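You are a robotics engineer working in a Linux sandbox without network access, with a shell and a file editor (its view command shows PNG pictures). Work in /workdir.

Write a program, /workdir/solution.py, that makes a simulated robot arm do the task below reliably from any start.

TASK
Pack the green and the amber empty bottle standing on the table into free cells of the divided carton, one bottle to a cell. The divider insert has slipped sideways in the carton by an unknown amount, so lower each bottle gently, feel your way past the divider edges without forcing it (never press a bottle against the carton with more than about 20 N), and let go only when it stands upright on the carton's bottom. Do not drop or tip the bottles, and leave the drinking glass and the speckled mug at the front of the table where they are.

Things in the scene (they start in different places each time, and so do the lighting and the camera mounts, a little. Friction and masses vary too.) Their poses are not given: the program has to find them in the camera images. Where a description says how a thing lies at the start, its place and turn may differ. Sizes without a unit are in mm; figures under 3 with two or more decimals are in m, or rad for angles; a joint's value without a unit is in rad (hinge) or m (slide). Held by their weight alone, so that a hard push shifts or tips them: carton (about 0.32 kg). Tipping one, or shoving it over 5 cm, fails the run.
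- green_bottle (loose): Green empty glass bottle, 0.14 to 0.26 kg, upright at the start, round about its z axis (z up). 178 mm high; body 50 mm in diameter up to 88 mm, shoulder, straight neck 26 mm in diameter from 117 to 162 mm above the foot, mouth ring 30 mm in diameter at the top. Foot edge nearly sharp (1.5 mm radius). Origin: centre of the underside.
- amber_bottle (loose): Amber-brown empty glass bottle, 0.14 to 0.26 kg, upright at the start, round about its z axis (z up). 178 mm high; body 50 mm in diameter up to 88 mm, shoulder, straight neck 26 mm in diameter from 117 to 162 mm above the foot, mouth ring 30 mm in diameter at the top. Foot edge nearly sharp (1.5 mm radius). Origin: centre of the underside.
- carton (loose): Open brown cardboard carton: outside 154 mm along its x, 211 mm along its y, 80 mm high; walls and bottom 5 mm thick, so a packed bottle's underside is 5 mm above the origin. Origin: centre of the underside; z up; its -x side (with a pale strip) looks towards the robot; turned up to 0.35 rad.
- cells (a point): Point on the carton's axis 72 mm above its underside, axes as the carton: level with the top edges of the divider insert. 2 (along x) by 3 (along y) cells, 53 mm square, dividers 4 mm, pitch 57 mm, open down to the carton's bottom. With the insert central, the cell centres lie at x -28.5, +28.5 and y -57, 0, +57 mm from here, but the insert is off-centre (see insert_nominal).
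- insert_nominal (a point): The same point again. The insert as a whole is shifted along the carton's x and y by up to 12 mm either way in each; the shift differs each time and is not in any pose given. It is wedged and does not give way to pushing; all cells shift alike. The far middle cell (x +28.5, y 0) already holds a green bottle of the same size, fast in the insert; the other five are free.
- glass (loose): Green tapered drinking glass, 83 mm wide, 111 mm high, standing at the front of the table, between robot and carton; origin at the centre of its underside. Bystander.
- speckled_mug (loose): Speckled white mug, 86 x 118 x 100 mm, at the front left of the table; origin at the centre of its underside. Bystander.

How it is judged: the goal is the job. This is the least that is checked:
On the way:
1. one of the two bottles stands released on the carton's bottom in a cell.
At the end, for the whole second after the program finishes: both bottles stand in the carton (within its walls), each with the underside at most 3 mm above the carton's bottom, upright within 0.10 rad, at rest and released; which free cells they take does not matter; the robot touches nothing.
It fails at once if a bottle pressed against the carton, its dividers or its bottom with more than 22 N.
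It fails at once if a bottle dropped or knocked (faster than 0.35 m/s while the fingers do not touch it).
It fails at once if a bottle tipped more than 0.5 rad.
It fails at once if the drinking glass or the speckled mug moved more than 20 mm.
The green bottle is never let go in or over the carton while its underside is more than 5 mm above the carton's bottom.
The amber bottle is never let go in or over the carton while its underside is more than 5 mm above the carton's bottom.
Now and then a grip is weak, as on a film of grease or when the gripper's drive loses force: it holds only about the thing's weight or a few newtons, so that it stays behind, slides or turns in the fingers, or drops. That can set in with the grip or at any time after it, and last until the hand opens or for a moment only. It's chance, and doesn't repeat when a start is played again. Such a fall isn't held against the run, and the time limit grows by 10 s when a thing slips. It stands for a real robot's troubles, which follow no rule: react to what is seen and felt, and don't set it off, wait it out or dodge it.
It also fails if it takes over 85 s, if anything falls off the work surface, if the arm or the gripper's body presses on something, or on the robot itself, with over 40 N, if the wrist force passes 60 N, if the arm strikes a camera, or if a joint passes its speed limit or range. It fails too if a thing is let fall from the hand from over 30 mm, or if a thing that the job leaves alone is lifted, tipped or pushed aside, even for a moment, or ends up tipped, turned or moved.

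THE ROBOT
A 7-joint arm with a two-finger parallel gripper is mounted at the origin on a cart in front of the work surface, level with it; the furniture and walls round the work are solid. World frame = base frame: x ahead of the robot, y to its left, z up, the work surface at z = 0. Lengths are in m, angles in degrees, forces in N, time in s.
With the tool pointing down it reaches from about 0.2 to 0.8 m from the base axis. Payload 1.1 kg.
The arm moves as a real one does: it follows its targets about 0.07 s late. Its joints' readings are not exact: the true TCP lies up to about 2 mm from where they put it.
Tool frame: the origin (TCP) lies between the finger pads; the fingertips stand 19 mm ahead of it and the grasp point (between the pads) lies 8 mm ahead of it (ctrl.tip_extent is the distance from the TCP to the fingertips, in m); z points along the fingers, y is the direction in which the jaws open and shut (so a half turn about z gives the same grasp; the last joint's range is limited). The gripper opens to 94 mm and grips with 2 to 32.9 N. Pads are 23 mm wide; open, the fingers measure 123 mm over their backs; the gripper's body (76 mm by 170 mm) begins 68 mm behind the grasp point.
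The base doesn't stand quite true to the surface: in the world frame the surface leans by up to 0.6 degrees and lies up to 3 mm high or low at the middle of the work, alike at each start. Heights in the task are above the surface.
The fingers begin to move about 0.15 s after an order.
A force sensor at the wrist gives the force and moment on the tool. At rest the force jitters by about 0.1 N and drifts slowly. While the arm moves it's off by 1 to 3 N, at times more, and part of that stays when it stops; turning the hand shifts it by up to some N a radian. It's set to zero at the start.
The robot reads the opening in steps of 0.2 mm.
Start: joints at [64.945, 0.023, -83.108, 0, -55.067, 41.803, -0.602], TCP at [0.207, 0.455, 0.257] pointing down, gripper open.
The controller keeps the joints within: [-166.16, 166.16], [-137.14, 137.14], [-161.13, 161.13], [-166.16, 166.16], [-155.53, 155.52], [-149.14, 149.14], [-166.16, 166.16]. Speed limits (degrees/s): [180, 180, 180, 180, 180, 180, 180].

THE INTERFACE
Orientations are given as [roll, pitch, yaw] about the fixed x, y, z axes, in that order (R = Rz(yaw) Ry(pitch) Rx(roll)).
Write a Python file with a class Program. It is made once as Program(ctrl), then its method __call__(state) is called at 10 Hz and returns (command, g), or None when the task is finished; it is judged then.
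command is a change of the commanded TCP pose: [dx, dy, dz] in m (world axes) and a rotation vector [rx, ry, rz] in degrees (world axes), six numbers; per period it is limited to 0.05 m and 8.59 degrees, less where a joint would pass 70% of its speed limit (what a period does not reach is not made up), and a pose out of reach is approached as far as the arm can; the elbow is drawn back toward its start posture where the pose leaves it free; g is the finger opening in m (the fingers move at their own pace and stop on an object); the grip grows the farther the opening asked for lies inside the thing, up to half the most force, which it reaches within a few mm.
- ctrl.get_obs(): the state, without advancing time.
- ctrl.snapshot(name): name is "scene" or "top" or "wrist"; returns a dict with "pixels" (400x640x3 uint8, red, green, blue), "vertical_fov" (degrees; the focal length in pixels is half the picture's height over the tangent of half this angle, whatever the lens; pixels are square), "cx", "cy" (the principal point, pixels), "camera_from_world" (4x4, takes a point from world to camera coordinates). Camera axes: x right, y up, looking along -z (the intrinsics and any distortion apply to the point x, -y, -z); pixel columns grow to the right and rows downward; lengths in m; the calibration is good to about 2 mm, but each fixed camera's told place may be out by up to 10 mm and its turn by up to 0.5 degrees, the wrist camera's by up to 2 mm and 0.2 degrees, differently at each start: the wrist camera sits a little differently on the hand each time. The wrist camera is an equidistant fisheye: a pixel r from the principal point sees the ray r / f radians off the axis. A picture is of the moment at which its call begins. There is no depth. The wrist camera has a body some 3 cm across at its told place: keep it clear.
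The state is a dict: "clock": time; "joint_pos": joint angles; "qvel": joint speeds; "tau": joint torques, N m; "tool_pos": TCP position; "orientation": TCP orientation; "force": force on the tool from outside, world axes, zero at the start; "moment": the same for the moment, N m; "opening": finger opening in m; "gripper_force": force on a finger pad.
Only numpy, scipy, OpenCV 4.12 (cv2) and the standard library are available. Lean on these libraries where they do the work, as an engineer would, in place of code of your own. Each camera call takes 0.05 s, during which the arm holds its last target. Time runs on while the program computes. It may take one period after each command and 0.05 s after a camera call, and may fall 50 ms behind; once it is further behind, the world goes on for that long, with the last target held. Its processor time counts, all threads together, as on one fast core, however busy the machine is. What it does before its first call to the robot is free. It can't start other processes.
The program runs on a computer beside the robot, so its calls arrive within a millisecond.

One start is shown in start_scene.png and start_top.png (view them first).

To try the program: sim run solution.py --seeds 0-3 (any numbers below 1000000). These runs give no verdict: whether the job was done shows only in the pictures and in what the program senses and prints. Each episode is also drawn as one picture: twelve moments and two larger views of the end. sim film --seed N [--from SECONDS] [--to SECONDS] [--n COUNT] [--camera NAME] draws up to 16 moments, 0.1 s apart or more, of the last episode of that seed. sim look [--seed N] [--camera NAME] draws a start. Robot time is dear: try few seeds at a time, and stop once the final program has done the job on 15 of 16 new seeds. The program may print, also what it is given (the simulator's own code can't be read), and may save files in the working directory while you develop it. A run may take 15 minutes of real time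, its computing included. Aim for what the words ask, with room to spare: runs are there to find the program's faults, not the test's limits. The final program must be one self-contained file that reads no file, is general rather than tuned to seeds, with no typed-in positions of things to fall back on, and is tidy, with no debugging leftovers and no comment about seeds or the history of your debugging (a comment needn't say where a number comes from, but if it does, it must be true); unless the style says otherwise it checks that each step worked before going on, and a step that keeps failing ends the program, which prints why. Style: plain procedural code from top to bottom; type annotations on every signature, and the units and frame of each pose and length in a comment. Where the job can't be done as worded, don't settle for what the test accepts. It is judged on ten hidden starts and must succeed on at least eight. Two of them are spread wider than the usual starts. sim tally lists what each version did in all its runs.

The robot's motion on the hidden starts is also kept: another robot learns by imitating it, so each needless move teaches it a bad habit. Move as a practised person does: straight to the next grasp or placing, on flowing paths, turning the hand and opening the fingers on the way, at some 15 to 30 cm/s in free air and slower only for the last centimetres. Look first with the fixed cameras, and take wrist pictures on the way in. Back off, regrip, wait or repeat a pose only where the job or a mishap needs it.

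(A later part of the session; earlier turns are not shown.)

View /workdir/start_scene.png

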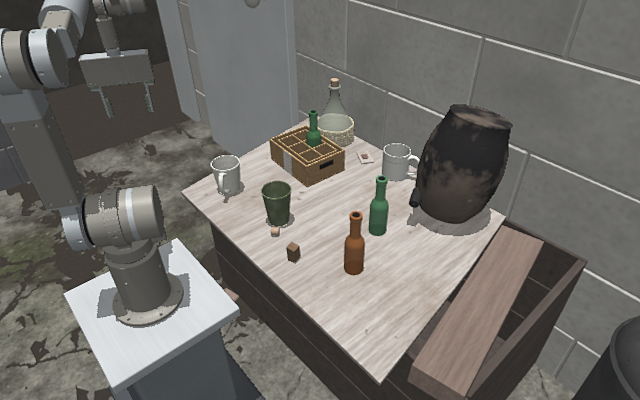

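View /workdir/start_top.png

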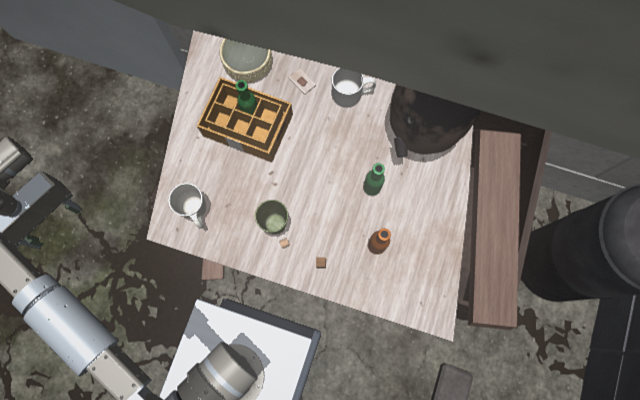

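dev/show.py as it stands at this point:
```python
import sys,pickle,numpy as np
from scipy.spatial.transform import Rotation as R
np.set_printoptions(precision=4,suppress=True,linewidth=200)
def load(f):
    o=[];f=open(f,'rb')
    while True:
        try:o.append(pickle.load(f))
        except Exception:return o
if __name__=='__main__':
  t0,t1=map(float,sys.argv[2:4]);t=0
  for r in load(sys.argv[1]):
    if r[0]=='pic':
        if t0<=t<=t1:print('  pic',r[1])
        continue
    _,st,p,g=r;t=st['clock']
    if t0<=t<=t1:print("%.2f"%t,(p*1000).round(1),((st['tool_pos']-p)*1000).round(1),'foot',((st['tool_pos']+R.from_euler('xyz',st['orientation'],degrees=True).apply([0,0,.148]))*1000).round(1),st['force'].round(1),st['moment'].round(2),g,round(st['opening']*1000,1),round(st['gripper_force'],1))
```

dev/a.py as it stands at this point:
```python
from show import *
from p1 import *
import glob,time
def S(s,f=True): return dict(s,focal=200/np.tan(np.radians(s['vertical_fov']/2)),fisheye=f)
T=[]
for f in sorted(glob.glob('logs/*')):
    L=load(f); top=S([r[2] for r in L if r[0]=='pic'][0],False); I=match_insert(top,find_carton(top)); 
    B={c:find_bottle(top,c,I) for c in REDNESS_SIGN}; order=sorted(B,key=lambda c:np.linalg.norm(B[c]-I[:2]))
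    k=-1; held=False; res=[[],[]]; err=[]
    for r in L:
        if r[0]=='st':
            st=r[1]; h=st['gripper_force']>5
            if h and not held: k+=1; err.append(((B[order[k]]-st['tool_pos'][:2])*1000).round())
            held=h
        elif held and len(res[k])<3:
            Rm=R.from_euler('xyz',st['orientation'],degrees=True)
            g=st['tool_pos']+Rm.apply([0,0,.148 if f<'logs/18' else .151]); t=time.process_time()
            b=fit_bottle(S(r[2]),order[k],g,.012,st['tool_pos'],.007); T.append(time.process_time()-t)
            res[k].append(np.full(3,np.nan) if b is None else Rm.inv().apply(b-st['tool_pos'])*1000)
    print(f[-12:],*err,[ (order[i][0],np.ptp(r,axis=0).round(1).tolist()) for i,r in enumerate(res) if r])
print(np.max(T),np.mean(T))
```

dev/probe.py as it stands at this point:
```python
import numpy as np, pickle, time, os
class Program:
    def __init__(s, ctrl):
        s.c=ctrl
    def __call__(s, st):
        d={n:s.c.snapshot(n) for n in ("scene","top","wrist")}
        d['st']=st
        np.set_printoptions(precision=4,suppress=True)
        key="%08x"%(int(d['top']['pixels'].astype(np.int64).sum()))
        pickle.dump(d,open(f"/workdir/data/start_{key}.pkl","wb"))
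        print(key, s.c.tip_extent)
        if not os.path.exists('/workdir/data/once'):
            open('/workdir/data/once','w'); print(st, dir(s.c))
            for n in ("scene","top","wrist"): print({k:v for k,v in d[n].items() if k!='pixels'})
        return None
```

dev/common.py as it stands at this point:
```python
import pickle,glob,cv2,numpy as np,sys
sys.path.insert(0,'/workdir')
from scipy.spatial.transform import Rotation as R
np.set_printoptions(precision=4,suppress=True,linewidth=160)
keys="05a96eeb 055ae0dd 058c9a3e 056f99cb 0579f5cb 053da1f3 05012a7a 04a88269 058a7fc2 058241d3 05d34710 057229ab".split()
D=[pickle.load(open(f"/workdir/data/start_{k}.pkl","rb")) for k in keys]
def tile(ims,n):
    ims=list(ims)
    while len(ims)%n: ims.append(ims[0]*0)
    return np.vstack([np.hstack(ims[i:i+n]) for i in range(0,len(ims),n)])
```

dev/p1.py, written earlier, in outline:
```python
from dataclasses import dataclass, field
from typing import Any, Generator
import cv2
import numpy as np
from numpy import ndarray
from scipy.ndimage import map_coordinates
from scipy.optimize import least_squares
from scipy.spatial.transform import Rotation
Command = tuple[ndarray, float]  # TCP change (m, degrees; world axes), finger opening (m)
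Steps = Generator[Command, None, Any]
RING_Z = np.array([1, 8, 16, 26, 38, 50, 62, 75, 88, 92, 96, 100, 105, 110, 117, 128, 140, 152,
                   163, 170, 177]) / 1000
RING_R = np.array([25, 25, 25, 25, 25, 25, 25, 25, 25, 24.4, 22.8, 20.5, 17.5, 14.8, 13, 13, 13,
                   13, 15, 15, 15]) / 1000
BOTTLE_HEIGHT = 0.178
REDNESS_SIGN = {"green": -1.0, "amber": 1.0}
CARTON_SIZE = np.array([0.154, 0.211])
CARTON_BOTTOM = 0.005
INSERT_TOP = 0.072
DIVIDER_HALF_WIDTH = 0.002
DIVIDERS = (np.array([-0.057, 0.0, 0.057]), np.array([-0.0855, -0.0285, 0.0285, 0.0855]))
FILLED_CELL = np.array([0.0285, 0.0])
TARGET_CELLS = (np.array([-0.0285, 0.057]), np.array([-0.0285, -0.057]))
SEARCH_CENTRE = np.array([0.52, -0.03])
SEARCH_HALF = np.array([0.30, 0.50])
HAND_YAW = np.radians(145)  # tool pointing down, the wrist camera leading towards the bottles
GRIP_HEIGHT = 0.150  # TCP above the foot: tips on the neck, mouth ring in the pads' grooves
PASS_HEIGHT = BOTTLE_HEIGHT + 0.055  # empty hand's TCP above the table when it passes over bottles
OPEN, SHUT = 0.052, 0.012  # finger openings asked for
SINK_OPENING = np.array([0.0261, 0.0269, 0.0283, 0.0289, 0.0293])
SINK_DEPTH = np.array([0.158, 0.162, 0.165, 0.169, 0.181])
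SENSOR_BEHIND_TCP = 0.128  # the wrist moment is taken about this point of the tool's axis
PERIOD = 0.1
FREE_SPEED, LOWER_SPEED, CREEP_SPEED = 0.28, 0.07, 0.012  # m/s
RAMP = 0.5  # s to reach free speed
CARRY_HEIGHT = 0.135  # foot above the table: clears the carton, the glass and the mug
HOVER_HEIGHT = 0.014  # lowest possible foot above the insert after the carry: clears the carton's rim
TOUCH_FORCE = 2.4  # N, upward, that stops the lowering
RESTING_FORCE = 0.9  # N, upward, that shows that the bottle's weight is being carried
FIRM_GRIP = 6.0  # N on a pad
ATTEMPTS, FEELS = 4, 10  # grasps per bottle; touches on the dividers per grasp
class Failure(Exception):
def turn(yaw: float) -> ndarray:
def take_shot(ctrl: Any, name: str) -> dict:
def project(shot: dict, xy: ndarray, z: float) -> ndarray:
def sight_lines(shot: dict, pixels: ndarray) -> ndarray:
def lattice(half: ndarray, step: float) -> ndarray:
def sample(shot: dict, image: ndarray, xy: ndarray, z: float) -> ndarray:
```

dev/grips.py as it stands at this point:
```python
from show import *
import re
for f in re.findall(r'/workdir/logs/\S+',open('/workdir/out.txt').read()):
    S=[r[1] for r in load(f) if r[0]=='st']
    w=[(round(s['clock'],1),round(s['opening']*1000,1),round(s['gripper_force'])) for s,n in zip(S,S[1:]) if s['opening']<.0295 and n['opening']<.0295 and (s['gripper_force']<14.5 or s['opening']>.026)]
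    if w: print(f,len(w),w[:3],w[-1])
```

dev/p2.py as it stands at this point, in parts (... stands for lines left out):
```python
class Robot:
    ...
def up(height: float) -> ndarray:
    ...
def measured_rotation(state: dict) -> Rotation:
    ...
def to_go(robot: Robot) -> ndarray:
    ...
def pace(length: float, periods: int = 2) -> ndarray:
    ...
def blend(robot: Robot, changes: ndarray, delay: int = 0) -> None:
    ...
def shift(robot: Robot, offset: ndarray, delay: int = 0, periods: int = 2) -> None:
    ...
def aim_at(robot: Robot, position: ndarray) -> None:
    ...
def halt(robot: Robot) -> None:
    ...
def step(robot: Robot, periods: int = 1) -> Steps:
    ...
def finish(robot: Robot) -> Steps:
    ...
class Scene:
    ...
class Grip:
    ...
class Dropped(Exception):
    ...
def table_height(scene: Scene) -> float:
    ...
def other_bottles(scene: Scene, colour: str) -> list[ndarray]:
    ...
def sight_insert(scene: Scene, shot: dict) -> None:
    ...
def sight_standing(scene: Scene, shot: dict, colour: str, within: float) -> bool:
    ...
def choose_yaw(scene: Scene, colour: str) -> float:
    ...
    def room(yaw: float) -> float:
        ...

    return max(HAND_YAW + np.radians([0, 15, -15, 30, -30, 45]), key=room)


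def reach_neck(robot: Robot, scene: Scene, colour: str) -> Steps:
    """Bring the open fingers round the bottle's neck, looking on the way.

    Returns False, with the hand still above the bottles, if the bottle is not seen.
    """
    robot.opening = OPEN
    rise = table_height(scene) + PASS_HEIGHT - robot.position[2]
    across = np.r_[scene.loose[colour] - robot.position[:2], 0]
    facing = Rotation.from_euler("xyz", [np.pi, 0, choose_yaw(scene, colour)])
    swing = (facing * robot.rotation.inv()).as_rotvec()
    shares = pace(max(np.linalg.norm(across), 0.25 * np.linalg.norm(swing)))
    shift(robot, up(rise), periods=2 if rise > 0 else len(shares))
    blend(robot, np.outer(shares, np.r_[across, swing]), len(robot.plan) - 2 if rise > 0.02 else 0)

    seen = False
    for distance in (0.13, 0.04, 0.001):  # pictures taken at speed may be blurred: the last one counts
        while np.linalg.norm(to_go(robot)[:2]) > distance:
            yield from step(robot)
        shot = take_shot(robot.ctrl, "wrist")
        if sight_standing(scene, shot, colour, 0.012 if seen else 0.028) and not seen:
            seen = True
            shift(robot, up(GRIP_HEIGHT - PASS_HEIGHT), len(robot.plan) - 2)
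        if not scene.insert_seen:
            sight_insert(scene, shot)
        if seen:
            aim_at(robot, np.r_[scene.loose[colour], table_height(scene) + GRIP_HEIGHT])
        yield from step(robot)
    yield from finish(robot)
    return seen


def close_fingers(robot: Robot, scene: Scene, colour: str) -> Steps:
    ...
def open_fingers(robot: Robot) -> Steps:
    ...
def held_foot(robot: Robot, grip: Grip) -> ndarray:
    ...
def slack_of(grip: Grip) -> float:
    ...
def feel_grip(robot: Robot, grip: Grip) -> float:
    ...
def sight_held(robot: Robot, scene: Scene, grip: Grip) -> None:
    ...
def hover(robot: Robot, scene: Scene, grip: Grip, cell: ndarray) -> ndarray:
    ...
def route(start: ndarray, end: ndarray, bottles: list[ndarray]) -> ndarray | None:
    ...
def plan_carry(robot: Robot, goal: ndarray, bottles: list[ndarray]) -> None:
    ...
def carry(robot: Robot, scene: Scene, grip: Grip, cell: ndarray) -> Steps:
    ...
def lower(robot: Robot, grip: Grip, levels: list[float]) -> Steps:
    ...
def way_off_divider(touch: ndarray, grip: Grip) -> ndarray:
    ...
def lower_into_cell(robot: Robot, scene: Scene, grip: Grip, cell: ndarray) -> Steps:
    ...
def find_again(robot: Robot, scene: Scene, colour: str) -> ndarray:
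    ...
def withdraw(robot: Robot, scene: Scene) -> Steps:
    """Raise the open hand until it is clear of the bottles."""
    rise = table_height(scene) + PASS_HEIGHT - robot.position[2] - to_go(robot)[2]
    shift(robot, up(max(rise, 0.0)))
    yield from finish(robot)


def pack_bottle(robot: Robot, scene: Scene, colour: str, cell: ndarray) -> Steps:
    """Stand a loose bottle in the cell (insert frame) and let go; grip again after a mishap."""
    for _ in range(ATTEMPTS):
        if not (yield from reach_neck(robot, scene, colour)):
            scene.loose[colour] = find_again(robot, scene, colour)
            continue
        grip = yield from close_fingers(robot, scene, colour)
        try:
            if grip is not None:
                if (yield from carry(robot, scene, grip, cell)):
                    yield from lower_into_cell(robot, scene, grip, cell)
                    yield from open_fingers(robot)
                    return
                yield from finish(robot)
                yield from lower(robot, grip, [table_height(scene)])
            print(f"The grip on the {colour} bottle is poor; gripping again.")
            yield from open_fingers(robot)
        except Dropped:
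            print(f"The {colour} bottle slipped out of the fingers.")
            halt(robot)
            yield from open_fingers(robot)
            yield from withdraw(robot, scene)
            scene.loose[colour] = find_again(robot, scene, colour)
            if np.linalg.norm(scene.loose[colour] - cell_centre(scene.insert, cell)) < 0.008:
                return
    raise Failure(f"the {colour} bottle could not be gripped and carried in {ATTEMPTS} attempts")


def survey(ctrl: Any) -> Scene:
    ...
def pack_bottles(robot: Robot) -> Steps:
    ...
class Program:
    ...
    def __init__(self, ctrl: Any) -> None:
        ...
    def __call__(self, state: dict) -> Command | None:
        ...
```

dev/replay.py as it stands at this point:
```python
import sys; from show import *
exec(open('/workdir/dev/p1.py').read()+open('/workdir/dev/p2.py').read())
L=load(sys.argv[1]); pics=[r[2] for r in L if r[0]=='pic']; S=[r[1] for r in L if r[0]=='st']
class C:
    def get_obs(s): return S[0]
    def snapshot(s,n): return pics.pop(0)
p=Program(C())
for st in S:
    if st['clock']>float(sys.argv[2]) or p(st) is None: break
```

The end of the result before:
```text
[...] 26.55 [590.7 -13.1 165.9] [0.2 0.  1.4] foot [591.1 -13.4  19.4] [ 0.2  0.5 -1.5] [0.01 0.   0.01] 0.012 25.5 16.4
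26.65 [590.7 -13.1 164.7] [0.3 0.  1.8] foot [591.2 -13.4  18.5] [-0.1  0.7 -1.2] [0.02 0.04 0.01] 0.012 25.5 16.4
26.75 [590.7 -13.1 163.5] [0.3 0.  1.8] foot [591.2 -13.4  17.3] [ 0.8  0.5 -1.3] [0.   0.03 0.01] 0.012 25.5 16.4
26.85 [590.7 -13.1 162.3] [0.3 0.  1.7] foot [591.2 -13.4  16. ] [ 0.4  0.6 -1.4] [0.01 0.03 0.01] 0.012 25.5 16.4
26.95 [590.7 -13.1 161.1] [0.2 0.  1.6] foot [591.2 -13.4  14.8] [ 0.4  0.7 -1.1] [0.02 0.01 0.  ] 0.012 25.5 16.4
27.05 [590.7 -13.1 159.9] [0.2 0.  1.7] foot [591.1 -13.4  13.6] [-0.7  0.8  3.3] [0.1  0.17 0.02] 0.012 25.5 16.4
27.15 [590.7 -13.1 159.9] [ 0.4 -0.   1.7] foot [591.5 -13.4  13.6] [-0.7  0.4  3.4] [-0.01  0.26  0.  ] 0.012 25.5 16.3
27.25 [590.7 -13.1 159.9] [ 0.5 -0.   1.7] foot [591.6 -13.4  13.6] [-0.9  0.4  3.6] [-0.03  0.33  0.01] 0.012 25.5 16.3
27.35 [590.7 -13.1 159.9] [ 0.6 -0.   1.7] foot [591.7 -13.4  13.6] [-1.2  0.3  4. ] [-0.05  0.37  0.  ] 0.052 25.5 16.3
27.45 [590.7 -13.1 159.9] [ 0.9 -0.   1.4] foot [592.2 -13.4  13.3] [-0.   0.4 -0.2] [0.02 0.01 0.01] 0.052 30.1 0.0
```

```bash
cd /workdir; grep -e '  foot' out.txt; cat > dev/peek.py <<'E'

_W=Program
class Program(_W):
    last=None; n=99
    def __call__(s,st):
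        r=_W.__call__(s,st)
        if r is not None:
            s.n=0 if r[1]!=s.last else s.n+1; s.last=r[1]
            if (r[1]==SHUT and s.n in(0,4,12)) or (r[1]==OPEN and s.n in(0,3) and st['clock']>5):
                pickle.dump(('peek',st,s.robot.ctrl.c.snapshot('wrist')),s.f2); s.f2.flush()
        return r
    def __init__(s,c):
        _W.__init__(s,c); s.f2=open(s.f.name.replace('logs','data'),'wb')
E
cat dev/p1.py dev/p2.py dev/wrap.py dev/peek.py > dev/run.py; sim run dev/run.py --seeds 19,24 >out.txt; grep -e seed -e touch -e '  foot' -e logs out.txt
cat > dev/a.py <<'E'
from show import *
import re,cv2
rows=[]
for f in re.findall(r'/workdir/logs/\S+',open('/workdir/out.txt').read()):
    L=load(f.replace('logs','data')); print([round(r[1]['tool_pos'][2]*1000,1) for r in L])
    rows.append(np.hstack([cv2.resize(cv2.convertScaleAbs(r[2]['pixels'][150:340,300:360,::-1],alpha=1.6),None,fx=3,fy=3) for r in L]))
cv2.imwrite('pics/a.png',np.vstack(rows))
E
python3 dev/a.py
```

View /workdir/pics/a.png

```text
      foot [  2.2613   1.9693 153.337 ] 151.03450896086343
      foot [  2.2532   1.9385 153.1266] 151.76729027001596
      foot [  2.1825   1.9561 153.1959] 151.80757745139098
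      foot [  1.4884   2.5647 150.0945] 150.2331711357951
      foot [  1.6255   2.553  151.0658] 150.64086345584934
      foot [  1.5821   2.5342 150.9046] 150.2670054285537
seed 19: ran (26.06 s, 0.11 s of it while the program computed)
    /workdir/logs/19521167898_2509.pkl
      foot [  0.9178   1.0784 149.394 ] 149.59558214734642
      foot [  0.9802   0.9043 149.7637] 149.96434554642659
      foot [  1.0537   0.882  150.3821] 150.5823580199667
    touch 11.1 [-1.7 -1.3  8.7] above bottom 0.9 [-1.  -0.2]
      foot [  1.7546   0.8794 151.3567] 150.43802082181472
      foot [  1.4221   0.9071 151.4719] 150.1050122577623
      foot [  1.5577   0.7299 152.3323] 150.7534591808201
    touch 23.6 [-2.  -0.6  8.2] above bottom 1.8 [-1.   0.3]
seed 24: ran (23.81 s, 0.16 s of it while the program computed)
    /workdir/logs/19521167869_2510.pkl
      foot [  2.3947   2.0083 153.4045] 151.1144224382819
      foot [  2.4618   1.9663 153.4964] 151.67962576202927
      foot [  2.3338   1.9492 152.8676] 151.626728739913
    touch 10.7 [-2.4 -0.3  5.7] above bottom 0.7 [-1. -0.]
      foot [  1.6473   1.898  151.6706] 150.09598326878887
      foot [  1.7715   1.9735 152.7239] 150.71595650342576
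      foot [  1.6511   1.9039 152.5056] 150.55304082218728
    touch 21.3 [-2.3 -0.9  7.3] above bottom 0.7 [-0.8 -0.6]
seed 19 drawn, picture: /workdir/pics/film_54_19.png
seed 24 drawn, picture: /workdir/pics/film_54_24.png
[np.float64(153.1), np.float64(152.1), np.float64(250.6), np.float64(158.0), np.float64(156.3), np.float64(153.0), np.float64(152.0), np.float64(250.3), np.float64(158.8), np.float64(157.2)]
[np.float64(153.8), np.float64(152.8), np.float64(251.2), np.float64(158.4), np.float64(156.6), np.float64(152.5), np.float64(151.6), np.float64(250.2), np.float64(157.2), np.float64(155.5)]
```

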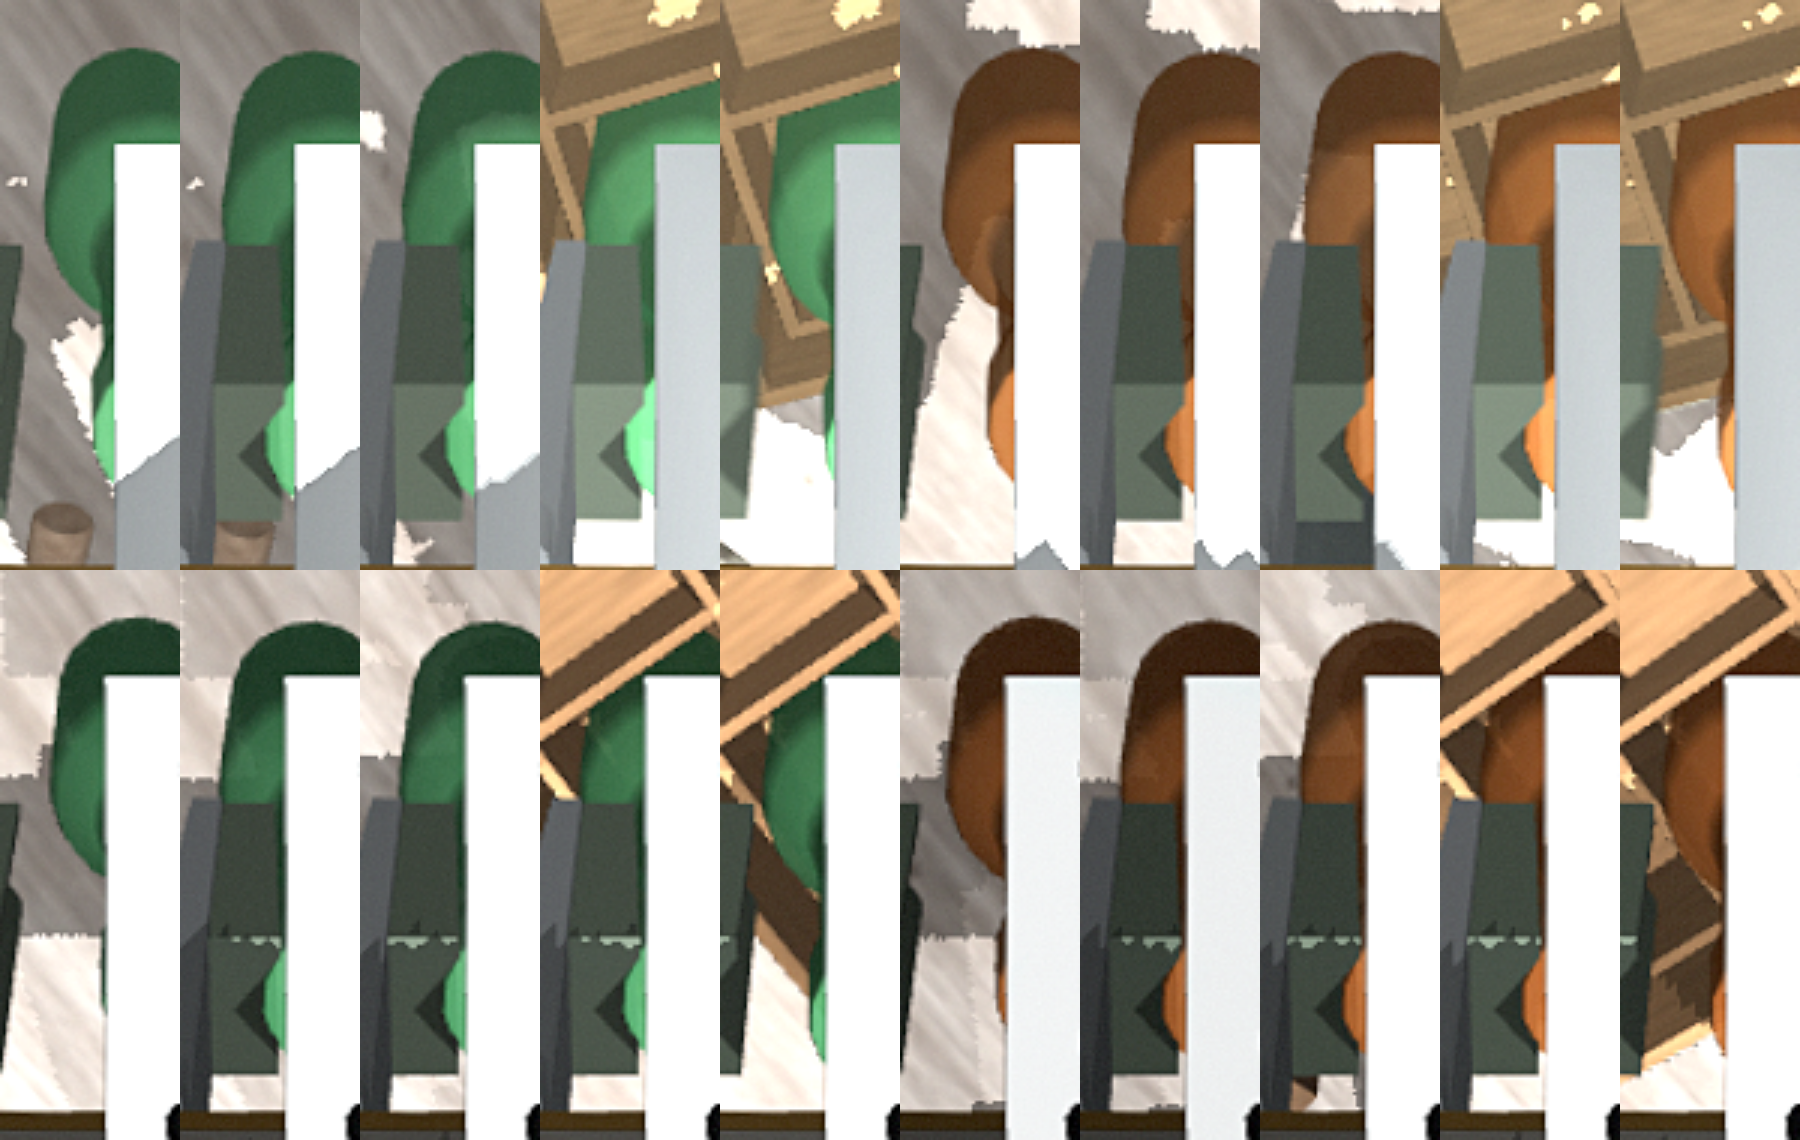

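```bash
cd /workdir; cat > dev/a.py <<'E'
from show import *
import cv2
ims=[]
for f in ('logs/19521167898_2509.pkl','logs/19150146297_2273.pkl','logs/18759768628_2047.pkl','logs/19521167869_2510.pkl','logs/19405883339_2435.pkl'):
    L=load(f); P=[r[2] for r in L if r[0]=='pic']
    ims+=[cv2.resize(cv2.convertScaleAbs(p['pixels'][150:340,300:360,::-1],alpha=1.8),None,fx=3,fy=3) for p in (P[-3],P[-1])]
    S=[r[1] for r in L if r[0]=='st'][-100:]
    print(f,' '.join('%.1f/%.1f'%(s['gripper_force'],s['force'][2]) for s in S if s['gripper_force']>0))
cv2.imwrite('pics/a.png',np.hstack(ims))
E
python3 dev/a.py
```

View /workdir/pics/a.png

```text
logs/19521167898_2509.pkl 16.4/-1.0 16.4/-0.8 16.4/-0.8 16.4/-3.5 16.4/-4.2 16.4/-3.3 16.4/-4.3 16.4/-3.6 16.4/-3.4 16.4/-3.7 16.4/-3.9 16.4/-3.3 16.4/-3.2 16.4/-5.9 16.4/-4.2 16.4/-3.4 16.4/-3.1 16.4/-1.4 16.4/-3.7 16.4/-2.3 16.4/-3.0 16.4/-3.0 16.4/-2.2 16.4/-2.0 16.4/-2.6 16.4/-3.3 16.4/-2.2 16.4/-3.2 16.4/-4.1 16.4/-3.3 16.4/-2.4 16.4/-1.3 16.4/-0.6 16.4/-2.7 16.4/-3.3 16.4/-2.2 16.4/-2.5 16.4/-2.5 16.4/-3.1 16.4/-2.3 16.4/-2.6 16.4/-3.2 16.4/-2.9 16.4/-2.8 16.4/-2.6 16.4/-2.4 16.4/-2.4 16.4/-2.4 16.4/-2.9 16.4/-2.7 16.4/-3.0 16.4/-2.6 16.4/-2.3 16.4/-2.6 16.4/-3.3 16.4/-2.3 16.4/-2.0 16.4/-2.9 16.4/-2.7 16.4/-2.5 16.4/-2.6 16.4/-2.7 16.4/-2.5 16.4/-2.6 16.4/-2.1 16.4/-2.3 16.4/-2.4 16.4/-2.3 16.4/-2.2 16.4/2.8 16.5/4.0 16.5/7.1 16.5/7.0 0.2/-0.0
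logs/19150146297_2273.pkl 16.4/-0.9 16.4/-1.0 16.4/-1.1 16.4/-3.5 16.4/-3.9 16.4/-2.9 16.4/-2.8 16.4/-3.5 16.4/-1.5 16.4/-1.6 16.4/-3.5 16.4/-3.1 16.4/-3.3 16.1/-3.2 16.4/-3.2 16.4/-4.3 16.4/-3.0 16.4/-4.8 16.4/-5.1 16.4/-2.4 16.4/-3.3 16.4/-0.7 16.4/-3.6 16.4/-2.9 16.4/-2.9 16.4/-3.4 16.4/-2.7 16.4/-2.9 16.4/-2.3 16.4/-1.9 16.4/-2.1 16.4/-2.6 16.4/-1.9 16.4/-2.8 16.4/-2.5 16.4/-2.9 16.4/-2.5 16.4/-2.2 16.4/-2.7 16.4/-2.2 16.4/-2.5 16.4/-2.7 16.4/-2.7 16.4/-2.5 16.4/-2.5 16.4/-3.0 16.4/-2.8 16.4/-2.8 16.4/-2.7 16.4/-2.5 16.4/-2.6 16.4/-2.2 16.4/-2.6 16.4/-2.9 16.4/-3.3 16.4/-2.7 16.4/-2.4 16.4/-2.6 16.4/-3.2 16.4/-2.8 16.4/-2.5 16.4/-2.9 16.4/-3.0 16.4/-3.0 16.4/-2.5 16.4/-2.6 16.4/1.9 16.4/2.4 16.4/6.3 16.4/6.2
logs/18759768628_2047.pkl 16.4/-0.6 16.4/-0.5 16.4/-0.5 16.4/-4.3 16.4/-4.2 16.4/-3.1 16.4/-4.6 16.4/-1.6 16.5/-1.1 16.5/-1.6 16.5/-2.5 16.4/-2.9 16.4/-1.4 16.4/-1.9 16.4/-3.0 16.4/-1.3 16.4/-3.3 16.4/-0.9 16.4/-1.1 16.4/-1.5 16.4/-1.8 16.4/-2.1 16.4/-1.2 16.4/-1.4 16.4/-3.7 16.4/-1.8 16.4/-2.2 16.4/-2.7 16.4/-3.0 16.4/-2.2 16.4/-2.3 16.4/-2.9 16.4/-2.6 16.4/-2.5 16.4/-3.2 16.4/-2.9 16.4/-2.4 16.4/-1.9 16.4/-2.5 16.4/-2.6 16.4/-2.8 16.4/-2.8 16.4/-2.6 16.4/-2.5 16.4/-2.6 16.4/-2.4 16.4/-2.6 16.4/-2.4 16.4/-2.6 16.4/-2.4 16.4/-2.6 16.4/-2.9 16.4/-2.2 16.4/-2.1 16.4/-1.3 16.4/-2.5 16.4/-2.6 16.4/-2.1 16.4/-3.1 16.4/-2.1 16.4/-2.7 16.4/-2.9 16.4/-2.7 16.4/-2.7 16.4/-2.3 16.4/-2.7 16.4/-2.0 16.4/-2.2 16.4/-2.3 16.4/-2.7 16.5/2.1 16.5/2.3 16.5/2.5 16.5/2.6
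logs/19521167869_2510.pkl 0.0/-0.1 16.3/-1.4 16.3/-1.4 16.3/-1.2 16.3/-1.9 16.3/-1.6 16.3/-1.0 16.3/-2.1 16.3/-1.3 16.3/-1.4 16.3/-1.0 16.3/-1.4 16.3/-0.7 16.3/-1.4 16.3/-2.2 16.3/-1.2 16.3/-1.8 16.3/0.3 16.3/-1.5 16.3/-0.8 16.3/-1.6 16.3/-1.4 16.3/-0.7 16.3/-2.6 16.3/-0.5 16.3/-2.2 16.3/-2.3 16.3/-1.7 16.3/-1.0 16.3/-1.6 16.3/-1.3 16.3/-1.5 16.3/-1.4 16.3/-1.6 16.3/-2.0 16.3/-1.7 16.3/-1.3 16.3/-1.8 16.3/-1.7 16.3/-1.4 16.3/-1.3 16.3/-1.5 16.3/-1.6 16.3/-1.0 16.1/-1.6 16.1/-1.2 16.2/-1.2 16.3/-1.8 16.2/-1.4 16.2/-1.9 16.2/-0.6 16.3/-1.8 16.3/-1.7 16.2/-1.1 16.2/-0.8 16.2/-1.2 16.2/-1.3 16.2/-1.6 16.2/-1.2 16.2/-1.4 16.2/-1.8 16.2/-1.3 16.0/3.7 15.9/4.1 16.0/7.6 16.0/7.6 0.0/0.0
logs/19405883339_2435.pkl 16.0/-1.6 16.0/-0.1 16.0/-1.4 16.0/-1.6 16.0/-0.4 16.0/-0.8 0.0/0.1 16.3/-1.5 16.3/-2.0 16.3/-1.6 16.3/-2.0 16.4/-2.3 16.4/-2.7 16.4/-1.6 16.4/-1.5 16.5/-0.1 16.5/-2.1 16.4/-0.9 16.4/-1.1 16.4/-1.4 16.4/-2.7 16.4/-3.2 16.4/-1.9 16.4/-1.2 16.4/-0.5 16.4/-1.3 16.4/-1.0 16.4/-1.2 16.4/-1.2 16.4/-3.2 16.5/-0.5 16.4/-1.8 16.4/-2.4 16.4/-1.2 16.4/-1.4 16.4/-2.2 16.4/-2.3 16.4/-2.1 16.4/-1.5 16.4/-1.4 16.4/-1.3 16.4/-1.5 16.4/-1.3 16.4/-1.3 16.4/-1.2 16.4/-1.2 16.4/-1.4 16.4/-1.9 16.4/-1.8 16.4/-1.4 16.4/-1.0 16.4/0.1 16.4/-0.7 16.4/-1.0 16.4/-1.1 16.4/-1.5 16.4/-1.8 16.4/-2.0 16.4/-2.1 16.4/-1.5 16.4/-1.2 16.4/-1.3 16.4/-1.4 16.4/-1.1 16.4/3.3 16.3/3.4 16.3/3.6 16.3/4.0
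```

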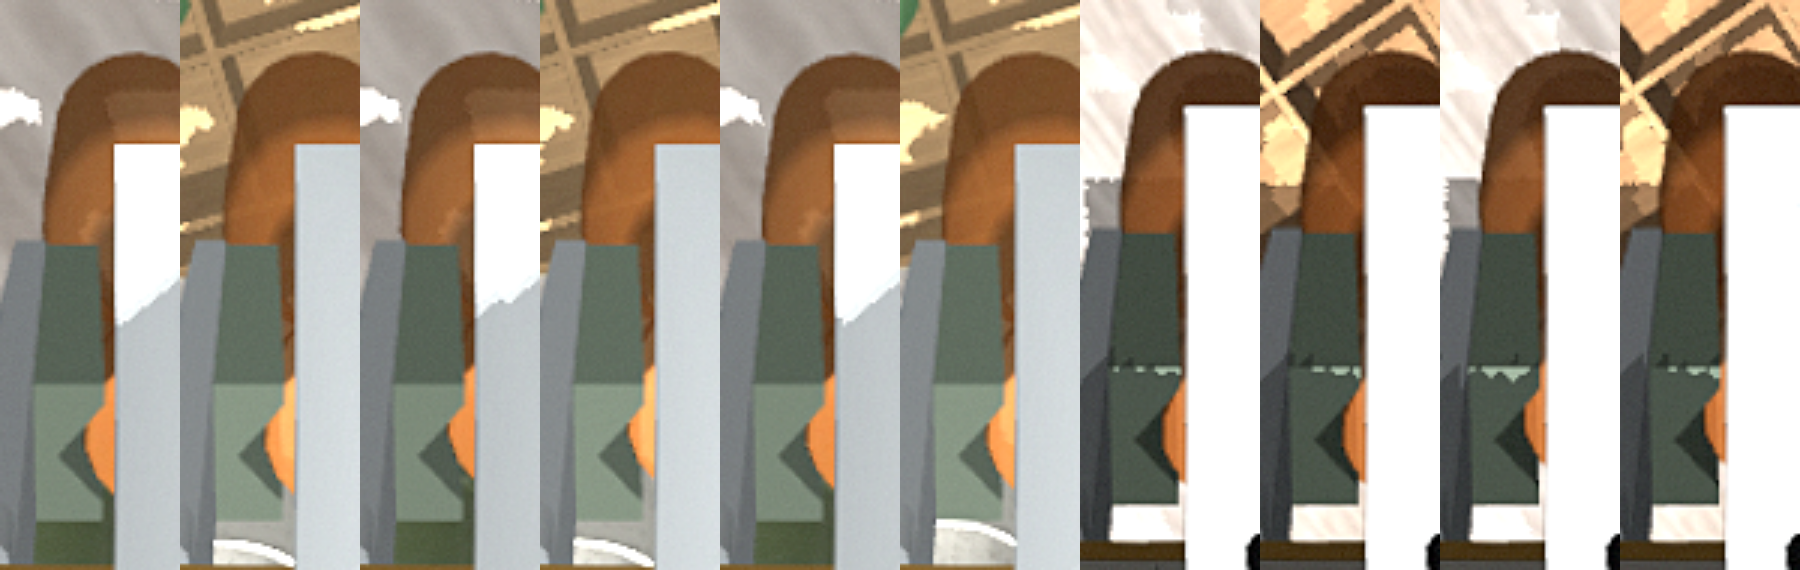

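```bash
cd /workdir; python3 - <<'E'
s=open('dev/p2.py').read()
def rep(a,b):
    global s
    assert a in s,a
    s=s.replace(a,b)
rep('''    rise = table_height(scene) + PASS_HEIGHT - robot.position[2]
    across = np.r_[scene.loose[colour] - robot.position[:2], 0]
''','''    across = np.r_[scene.loose[colour] - robot.position[:2], 0]
    rise = table_height(scene) + PASS_HEIGHT - robot.position[2] if np.linalg.norm(across) > 0.015 else 0.0
''')
rep('''            shift(robot, up(GRIP_HEIGHT - PASS_HEIGHT), len(robot.plan) - 2)
''','''            descent = table_height(scene) + GRIP_HEIGHT - robot.position[2] - to_go(robot)[2]
            shift(robot, up(descent), len(robot.plan) - 2)
''')
rep('''    Returns False, with the hand still above the bottles, if the bottle is not seen.''','''    Returns False, without going down, if the bottle is not seen.''')
rep('''        if not (yield from reach_neck(robot, scene, colour)):
''','''        if not (yield from reach_neck(robot, scene, colour)):
            yield from withdraw(robot, scene)
''')
open('dev/p2.py','w').write(s)
E
sim run dev/probe.py --seeds 100-123 | tail -1
cat > dev/a.py <<'E'
from common import *
exec(open('/workdir/dev/p1.py').read())
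def S(s,f=False): return dict(s,focal=200/np.tan(np.radians(s['vertical_fov']/2)),fisheye=f)
def sv(s):
    try: I=match_insert(s,find_carton(s))
    except Failure: return np.full(7,9.)
    B=[find_bottle(s,c,I) for c in REDNESS_SIGN]
    return np.r_[I[:2],I[3]/10,*[x for b in B for x in ([9,9] if b is None else b)]]
ims=[];rng=np.random.default_rng(0)
for f in sorted(glob.glob('data/start_*')):
    d=pickle.load(open(f,'rb')); s=S(d['top']); r=sv(s); p=s['pixels'].astype(float); o=[]
    occ=p.copy(); cv2.fillPoly(occ,[project(s,np.array([[r[0]+.04,.6],[r[0]+.04,-.02],[1.1,-.02],[1.1,.6]]),.07).astype('i4')],(90,92,85))
    for q in (p*.75+45,p*.45+rng.normal(0,3,p.shape),p*[1.08,1,.88],p*[.92,1,1.08],p*1.35,occ):
        e=np.abs(sv(dict(s,pixels=np.clip(q,0,255).astype('u1')))-r)*1000; o.append('%d/%d'%(min(e[:3].max(),999),min(e[3:].max(),999)))
    print(f[-12:-4],r.round(3),*o)
    if f[-12:-4] in keys: continue
    im=s['pixels'][...,::-1].copy()
    for cx in(-.0285,.0285):
        for cy in(-.057,0,.057): cv2.circle(im,project(s,r[:2]+turn(r[2]*10)@[cx,cy],.072).round().astype(int),2,(255,0,0),-1)
    for b in (r[3:5],r[5:7]): cv2.circle(im,project(s,b,.178).round().astype(int),2,(255,255,0),-1)
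    ims.append(im[30:320,170:490])
cv2.imwrite('pics/a.png',tile(ims,6))
E
python3 dev/a.py
```

View /workdir/pics/a.png

```text
24 run
04a88269 [ 0.535  0.12  -0.02   0.455 -0.164  0.515 -0.364] 0/0 0/0 380/279 1/0 2/0 12/0
04c50dc8 [ 0.554  0.198 -0.02   0.411 -0.242  0.476 -0.153] 0/0 0/0 401/435 0/0 0/0 16/0
04fba763 [ 0.616  0.198  0.     0.503 -0.057  0.353 -0.398] 2/0 0/0 480/256 0/0 0/0 4/0
05012a7a [ 0.594  0.178 -0.008  0.411 -0.111  0.509 -0.2  ] 0/0 0/0 448/288 0/0 0/0 1/0
0504436a [ 0.538  0.055  0.016  0.422 -0.262  0.529 -0.181] 0/0 0/0 581/321 0/0 0/0 15/0
050d2b80 [ 0.59   0.02  -0.02   0.418 -0.182  0.525 -0.361] 0/0 0/0 405/202 0/0 0/0 0/0
0513cfd4 [ 0.551  0.063 -0.009  0.487 -0.334  0.435 -0.187] 1/0 0/0 586/394 0/0 1/0 1/0
051c4be5 [ 0.587  0.125 -0.033  0.512 -0.291  0.482 -0.178] 1/0 0/0 439/407 1/0 1/0 1/0
0536a2e1 [ 0.501  0.155  0.008  0.475 -0.023  0.459 -0.196] 0/0 0/0 336/182 0/0 0/0 13/0
053da1f3 [ 0.537  0.084 -0.016  0.35  -0.327  0.434 -0.251] 0/0 0/0 390/408 1/0 1/0 5/0
05513f59 [ 0.515  0.144  0.022  0.584 -0.369  0.442 -0.261] 0/0 0/0 622/520 0/0 2/0 1/0
05543170 [ 0.6    0.163  0.016  0.49  -0.074  0.497 -0.333] 2/0 0/0 419/242 0/0 0/0 16/0
055ae0dd [ 0.499  0.183  0.032  0.425 -0.181  0.508 -0.035] 0/0 0/0 326/373 1/0 0/0 10/0
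056b07f7 [ 0.523  0.113 -0.012  0.551 -0.092  0.386 -0.314] 0/0 0/0 337/203 0/0 0/0 17/0
056f99cb [ 0.62  -0.003  0.008  0.508 -0.187  0.512 -0.378] 1/0 1/0 470/186 1/0 2/0 2/0
05709160 [ 0.562  0.078  0.005  0.381 -0.199  0.538 -0.39 ] 0/0 0/0 603/279 0/0 0/0 0/0
057229ab [ 0.544  0.027 -0.032  0.514 -0.412  0.389 -0.251] 0/0 0/0 363/431 0/0 0/0 0/0
0578a1f7 [ 0.506 -0.04   0.012  0.55  -0.35   0.391 -0.265] 0/0 1/0 355/313 0/0 0/0 15/0
0579f5cb [ 0.566  0.2   -0.029  0.464 -0.383  0.527 -0.045] 1/0 1/0 414/576 0/0 2/0 1/0
058241d3 [ 0.663  0.087  0.018  0.577 -0.272  0.454 -0.378] 0/0 0/0 508/365 2/0 0/0 18/0
0586731b [ 0.558  0.025  0.024  0.346 -0.391  0.497 -0.18 ] 0/0 0/0 525/423 0/0 0/0 2/0
058a7fc2 [ 0.533  0.056  0.02   0.472 -0.182  0.377 -0.346] 1/0 0/0 588/243 1/0 1/0 1/0
058b1fd2 [ 0.566  0.148 -0.025  0.548 -0.035  0.38  -0.226] 1/0 1/0 655/178 1/0 1/0 1/0
058c9a3e [ 0.635  0.066 -0.028  0.363 -0.421  0.574 -0.126] 0/0 0/0 480/479 2/0 2/0 2/0
058fba8e [ 0.66   0.182  0.     0.451 -0.09   0.562 -0.253] 0/0 0/0 643/272 0/0 0/0 11/0
0594f017 [ 0.638  0.203  0.007  0.608 -0.059  0.488 -0.318] 1/0 0/0 486/265 1/0 0/0 10/0
05a1b975 [ 0.539  0.028 -0.014  0.447 -0.155  0.429 -0.341] 0/0 0/0 375/180 1/0 1/0 1/0
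05a2a304 [ 0.509  0.095 -0.022  0.632 -0.273  0.538 -0.234] 0/0 0/0 354/363 1/0 1/0 0/0
05a57019 [ 0.622  0.211  0.03   0.436 -0.204  0.555 -0.232] 2/0 0/0 470/426 0/0 2/0 13/0
05a96eeb [ 0.538  0.136 -0.033  0.533 -0.243  0.455 -0.185] 2/0 2/0 379/371 2/0 0/0 1/0
05b910d9 [ 0.512  0.173 -0.032  0.478 -0.267  0.405 -0.345] 0/0 0/0 326/433 0/0 1/0 0/0
05d33b88 [ 0.515  0.18  -0.009  0.418 -0.041  0.569 -0.224] 0/0 0/0 361/220 0/0 0/0 1/0
05d34710 [ 0.643  0.036 -0.026  0.435 -0.067  0.406 -0.34 ] 0/0 0/0 489/238 0/0 2/0 16/0
05d379f7 [ 0.632  0.076 -0.002  0.39  -0.209  0.387 -0.367] 0/0 0/0 488/284 0/0 0/0 26/0
05eb6115 [ 0.577  0.08  -0.025  0.57  -0.212  0.406 -0.135] 1/0 0/0 396/285 1/0 1/0 12/0
05f05862 [ 0.511  0.11   0.011  0.443 -0.294  0.422 -0.152] 0/0 0/0 376/408 0/0 0/0 0/0
```

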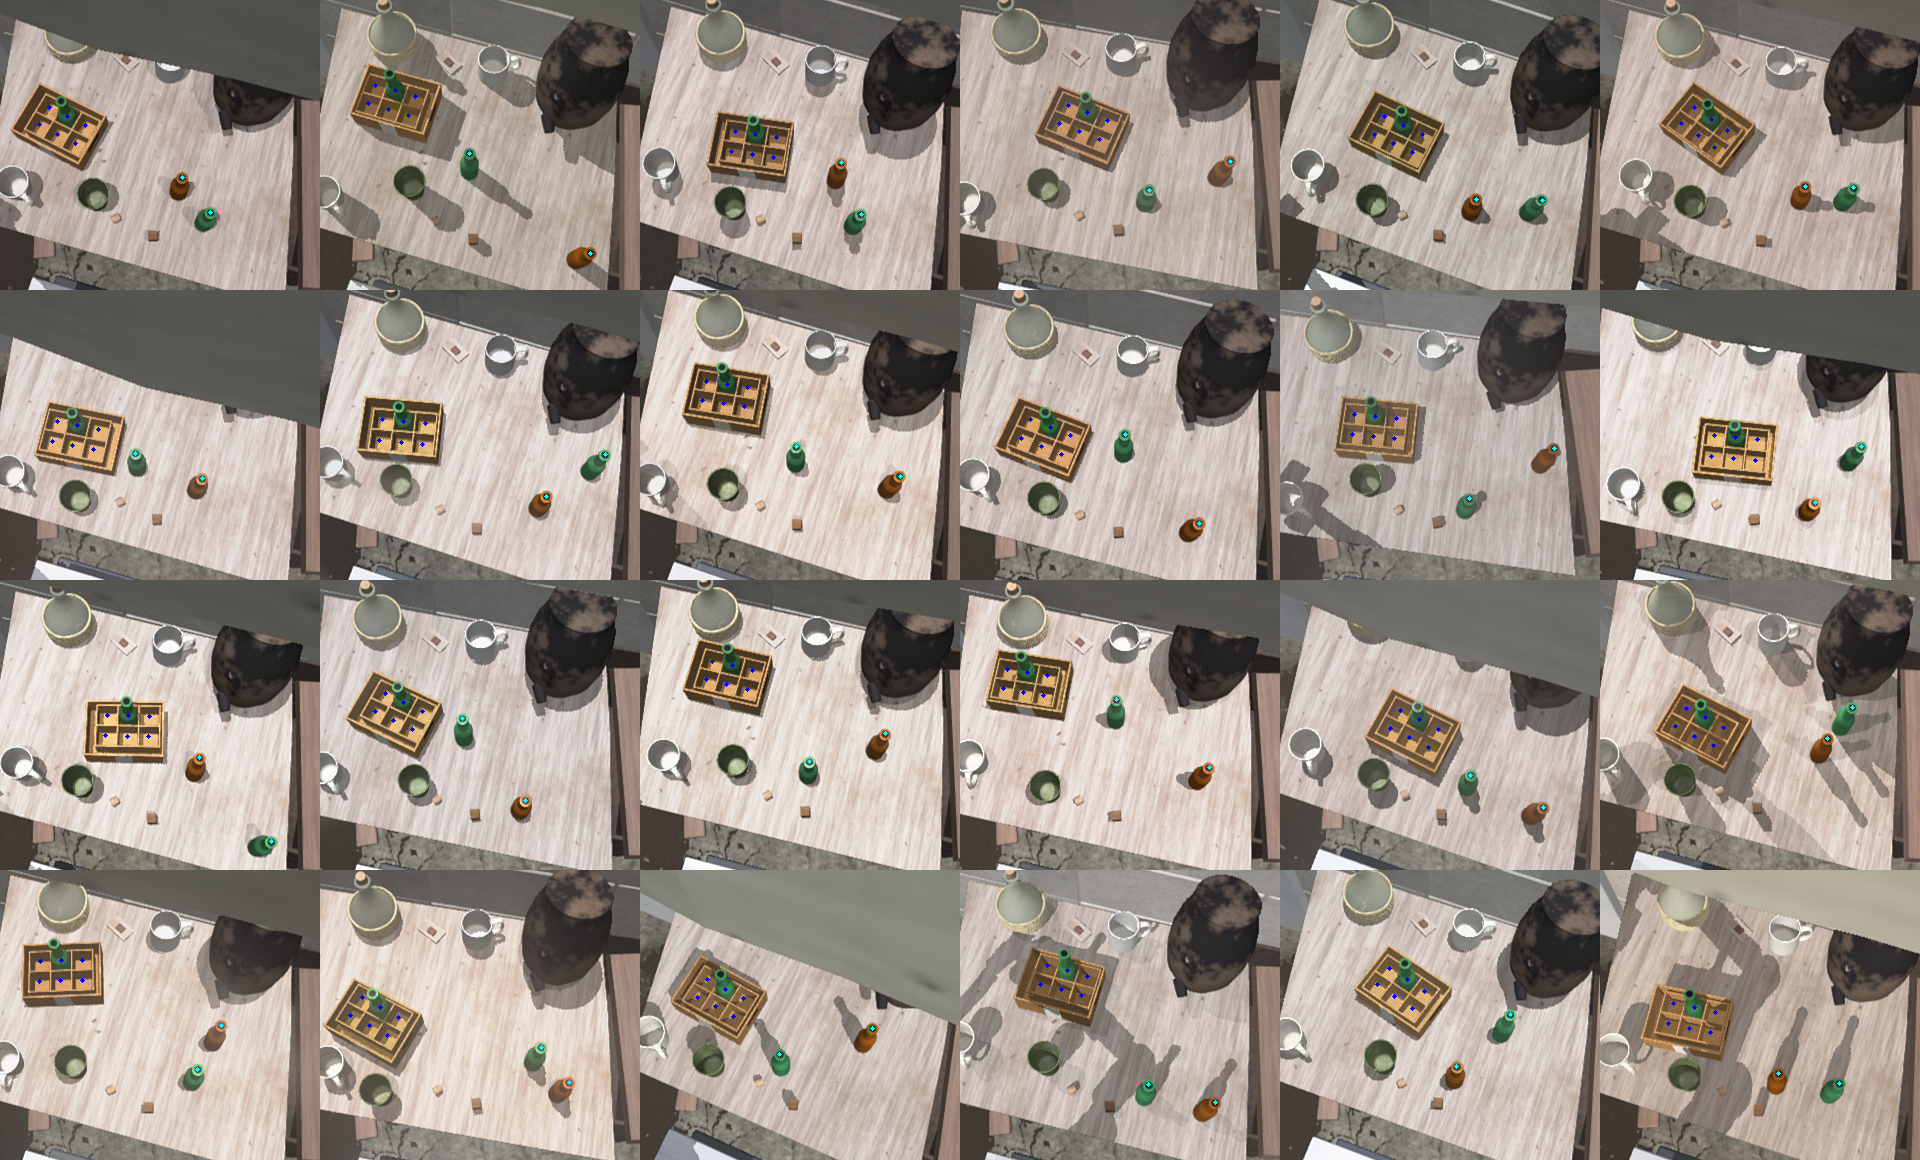

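```bash
cd /workdir; ls -tr data/start_* | tail -24 | cat -n | grep -e 05a2a304 -e 05513f59 -e 0594f017 -e 058fba8e
cat > dev/a.py <<'E'
from show import *
from p1 import *
import glob
def S(s,f=True): return dict(s,focal=200/np.tan(np.radians(s['vertical_fov']/2)),fisheye=f)
# carve the jug with dark silhouettes from many wrist and fixed views
xy=np.array([.8,-.29])+lattice(np.array([.2,.2]),.004); zs=[.1,.15,.2,.22,.25,.28,.3,.32,.34]
num=np.zeros((len(zs),*xy.shape[:2])); den=num.copy()
shots=[]
for f in glob.glob('data/start_*'):
    d=pickle.load(open(f,'rb')); shots+=[(S(d['top'],False),0),(S(d['scene'],False),1)]
out=[]
for k in (0,1):
  acc=np.zeros_like(num); n=0
  for s,c in shots:
    if c!=k: continue
    v=s['pixels'].max(-1).astype('f4')/np.median(s['pixels'][200:260,280:380].max(-1)); n+=1
    for i,z in enumerate(zs): acc[i]+=sample(s,v,xy,z)
  out.append(np.hstack(list(acc[:,::-1,::-1]/n)))
im=cv2.cvtColor(np.clip(np.vstack(out+[np.maximum(*out)])*350,0,255).astype('u1'),cv2.COLOR_GRAY2BGR); im=cv2.resize(im,None,fx=2,fy=2)
for r in range(3):
  for x in (.75,.7,.65): cv2.line(im,(0,int(r*202+(1-x)*500)),(2000,int(r*202+(1-x)*500)),(0,0,255))
cv2.imwrite('pics/a.png',im)
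E
python3 dev/a.py
```

View /workdir/pics/a.png

```text
     3	data/start_0594f017.pkl
     7	data/start_058fba8e.pkl
    16	data/start_05513f59.pkl
    24	data/start_05a2a304.pkl
```

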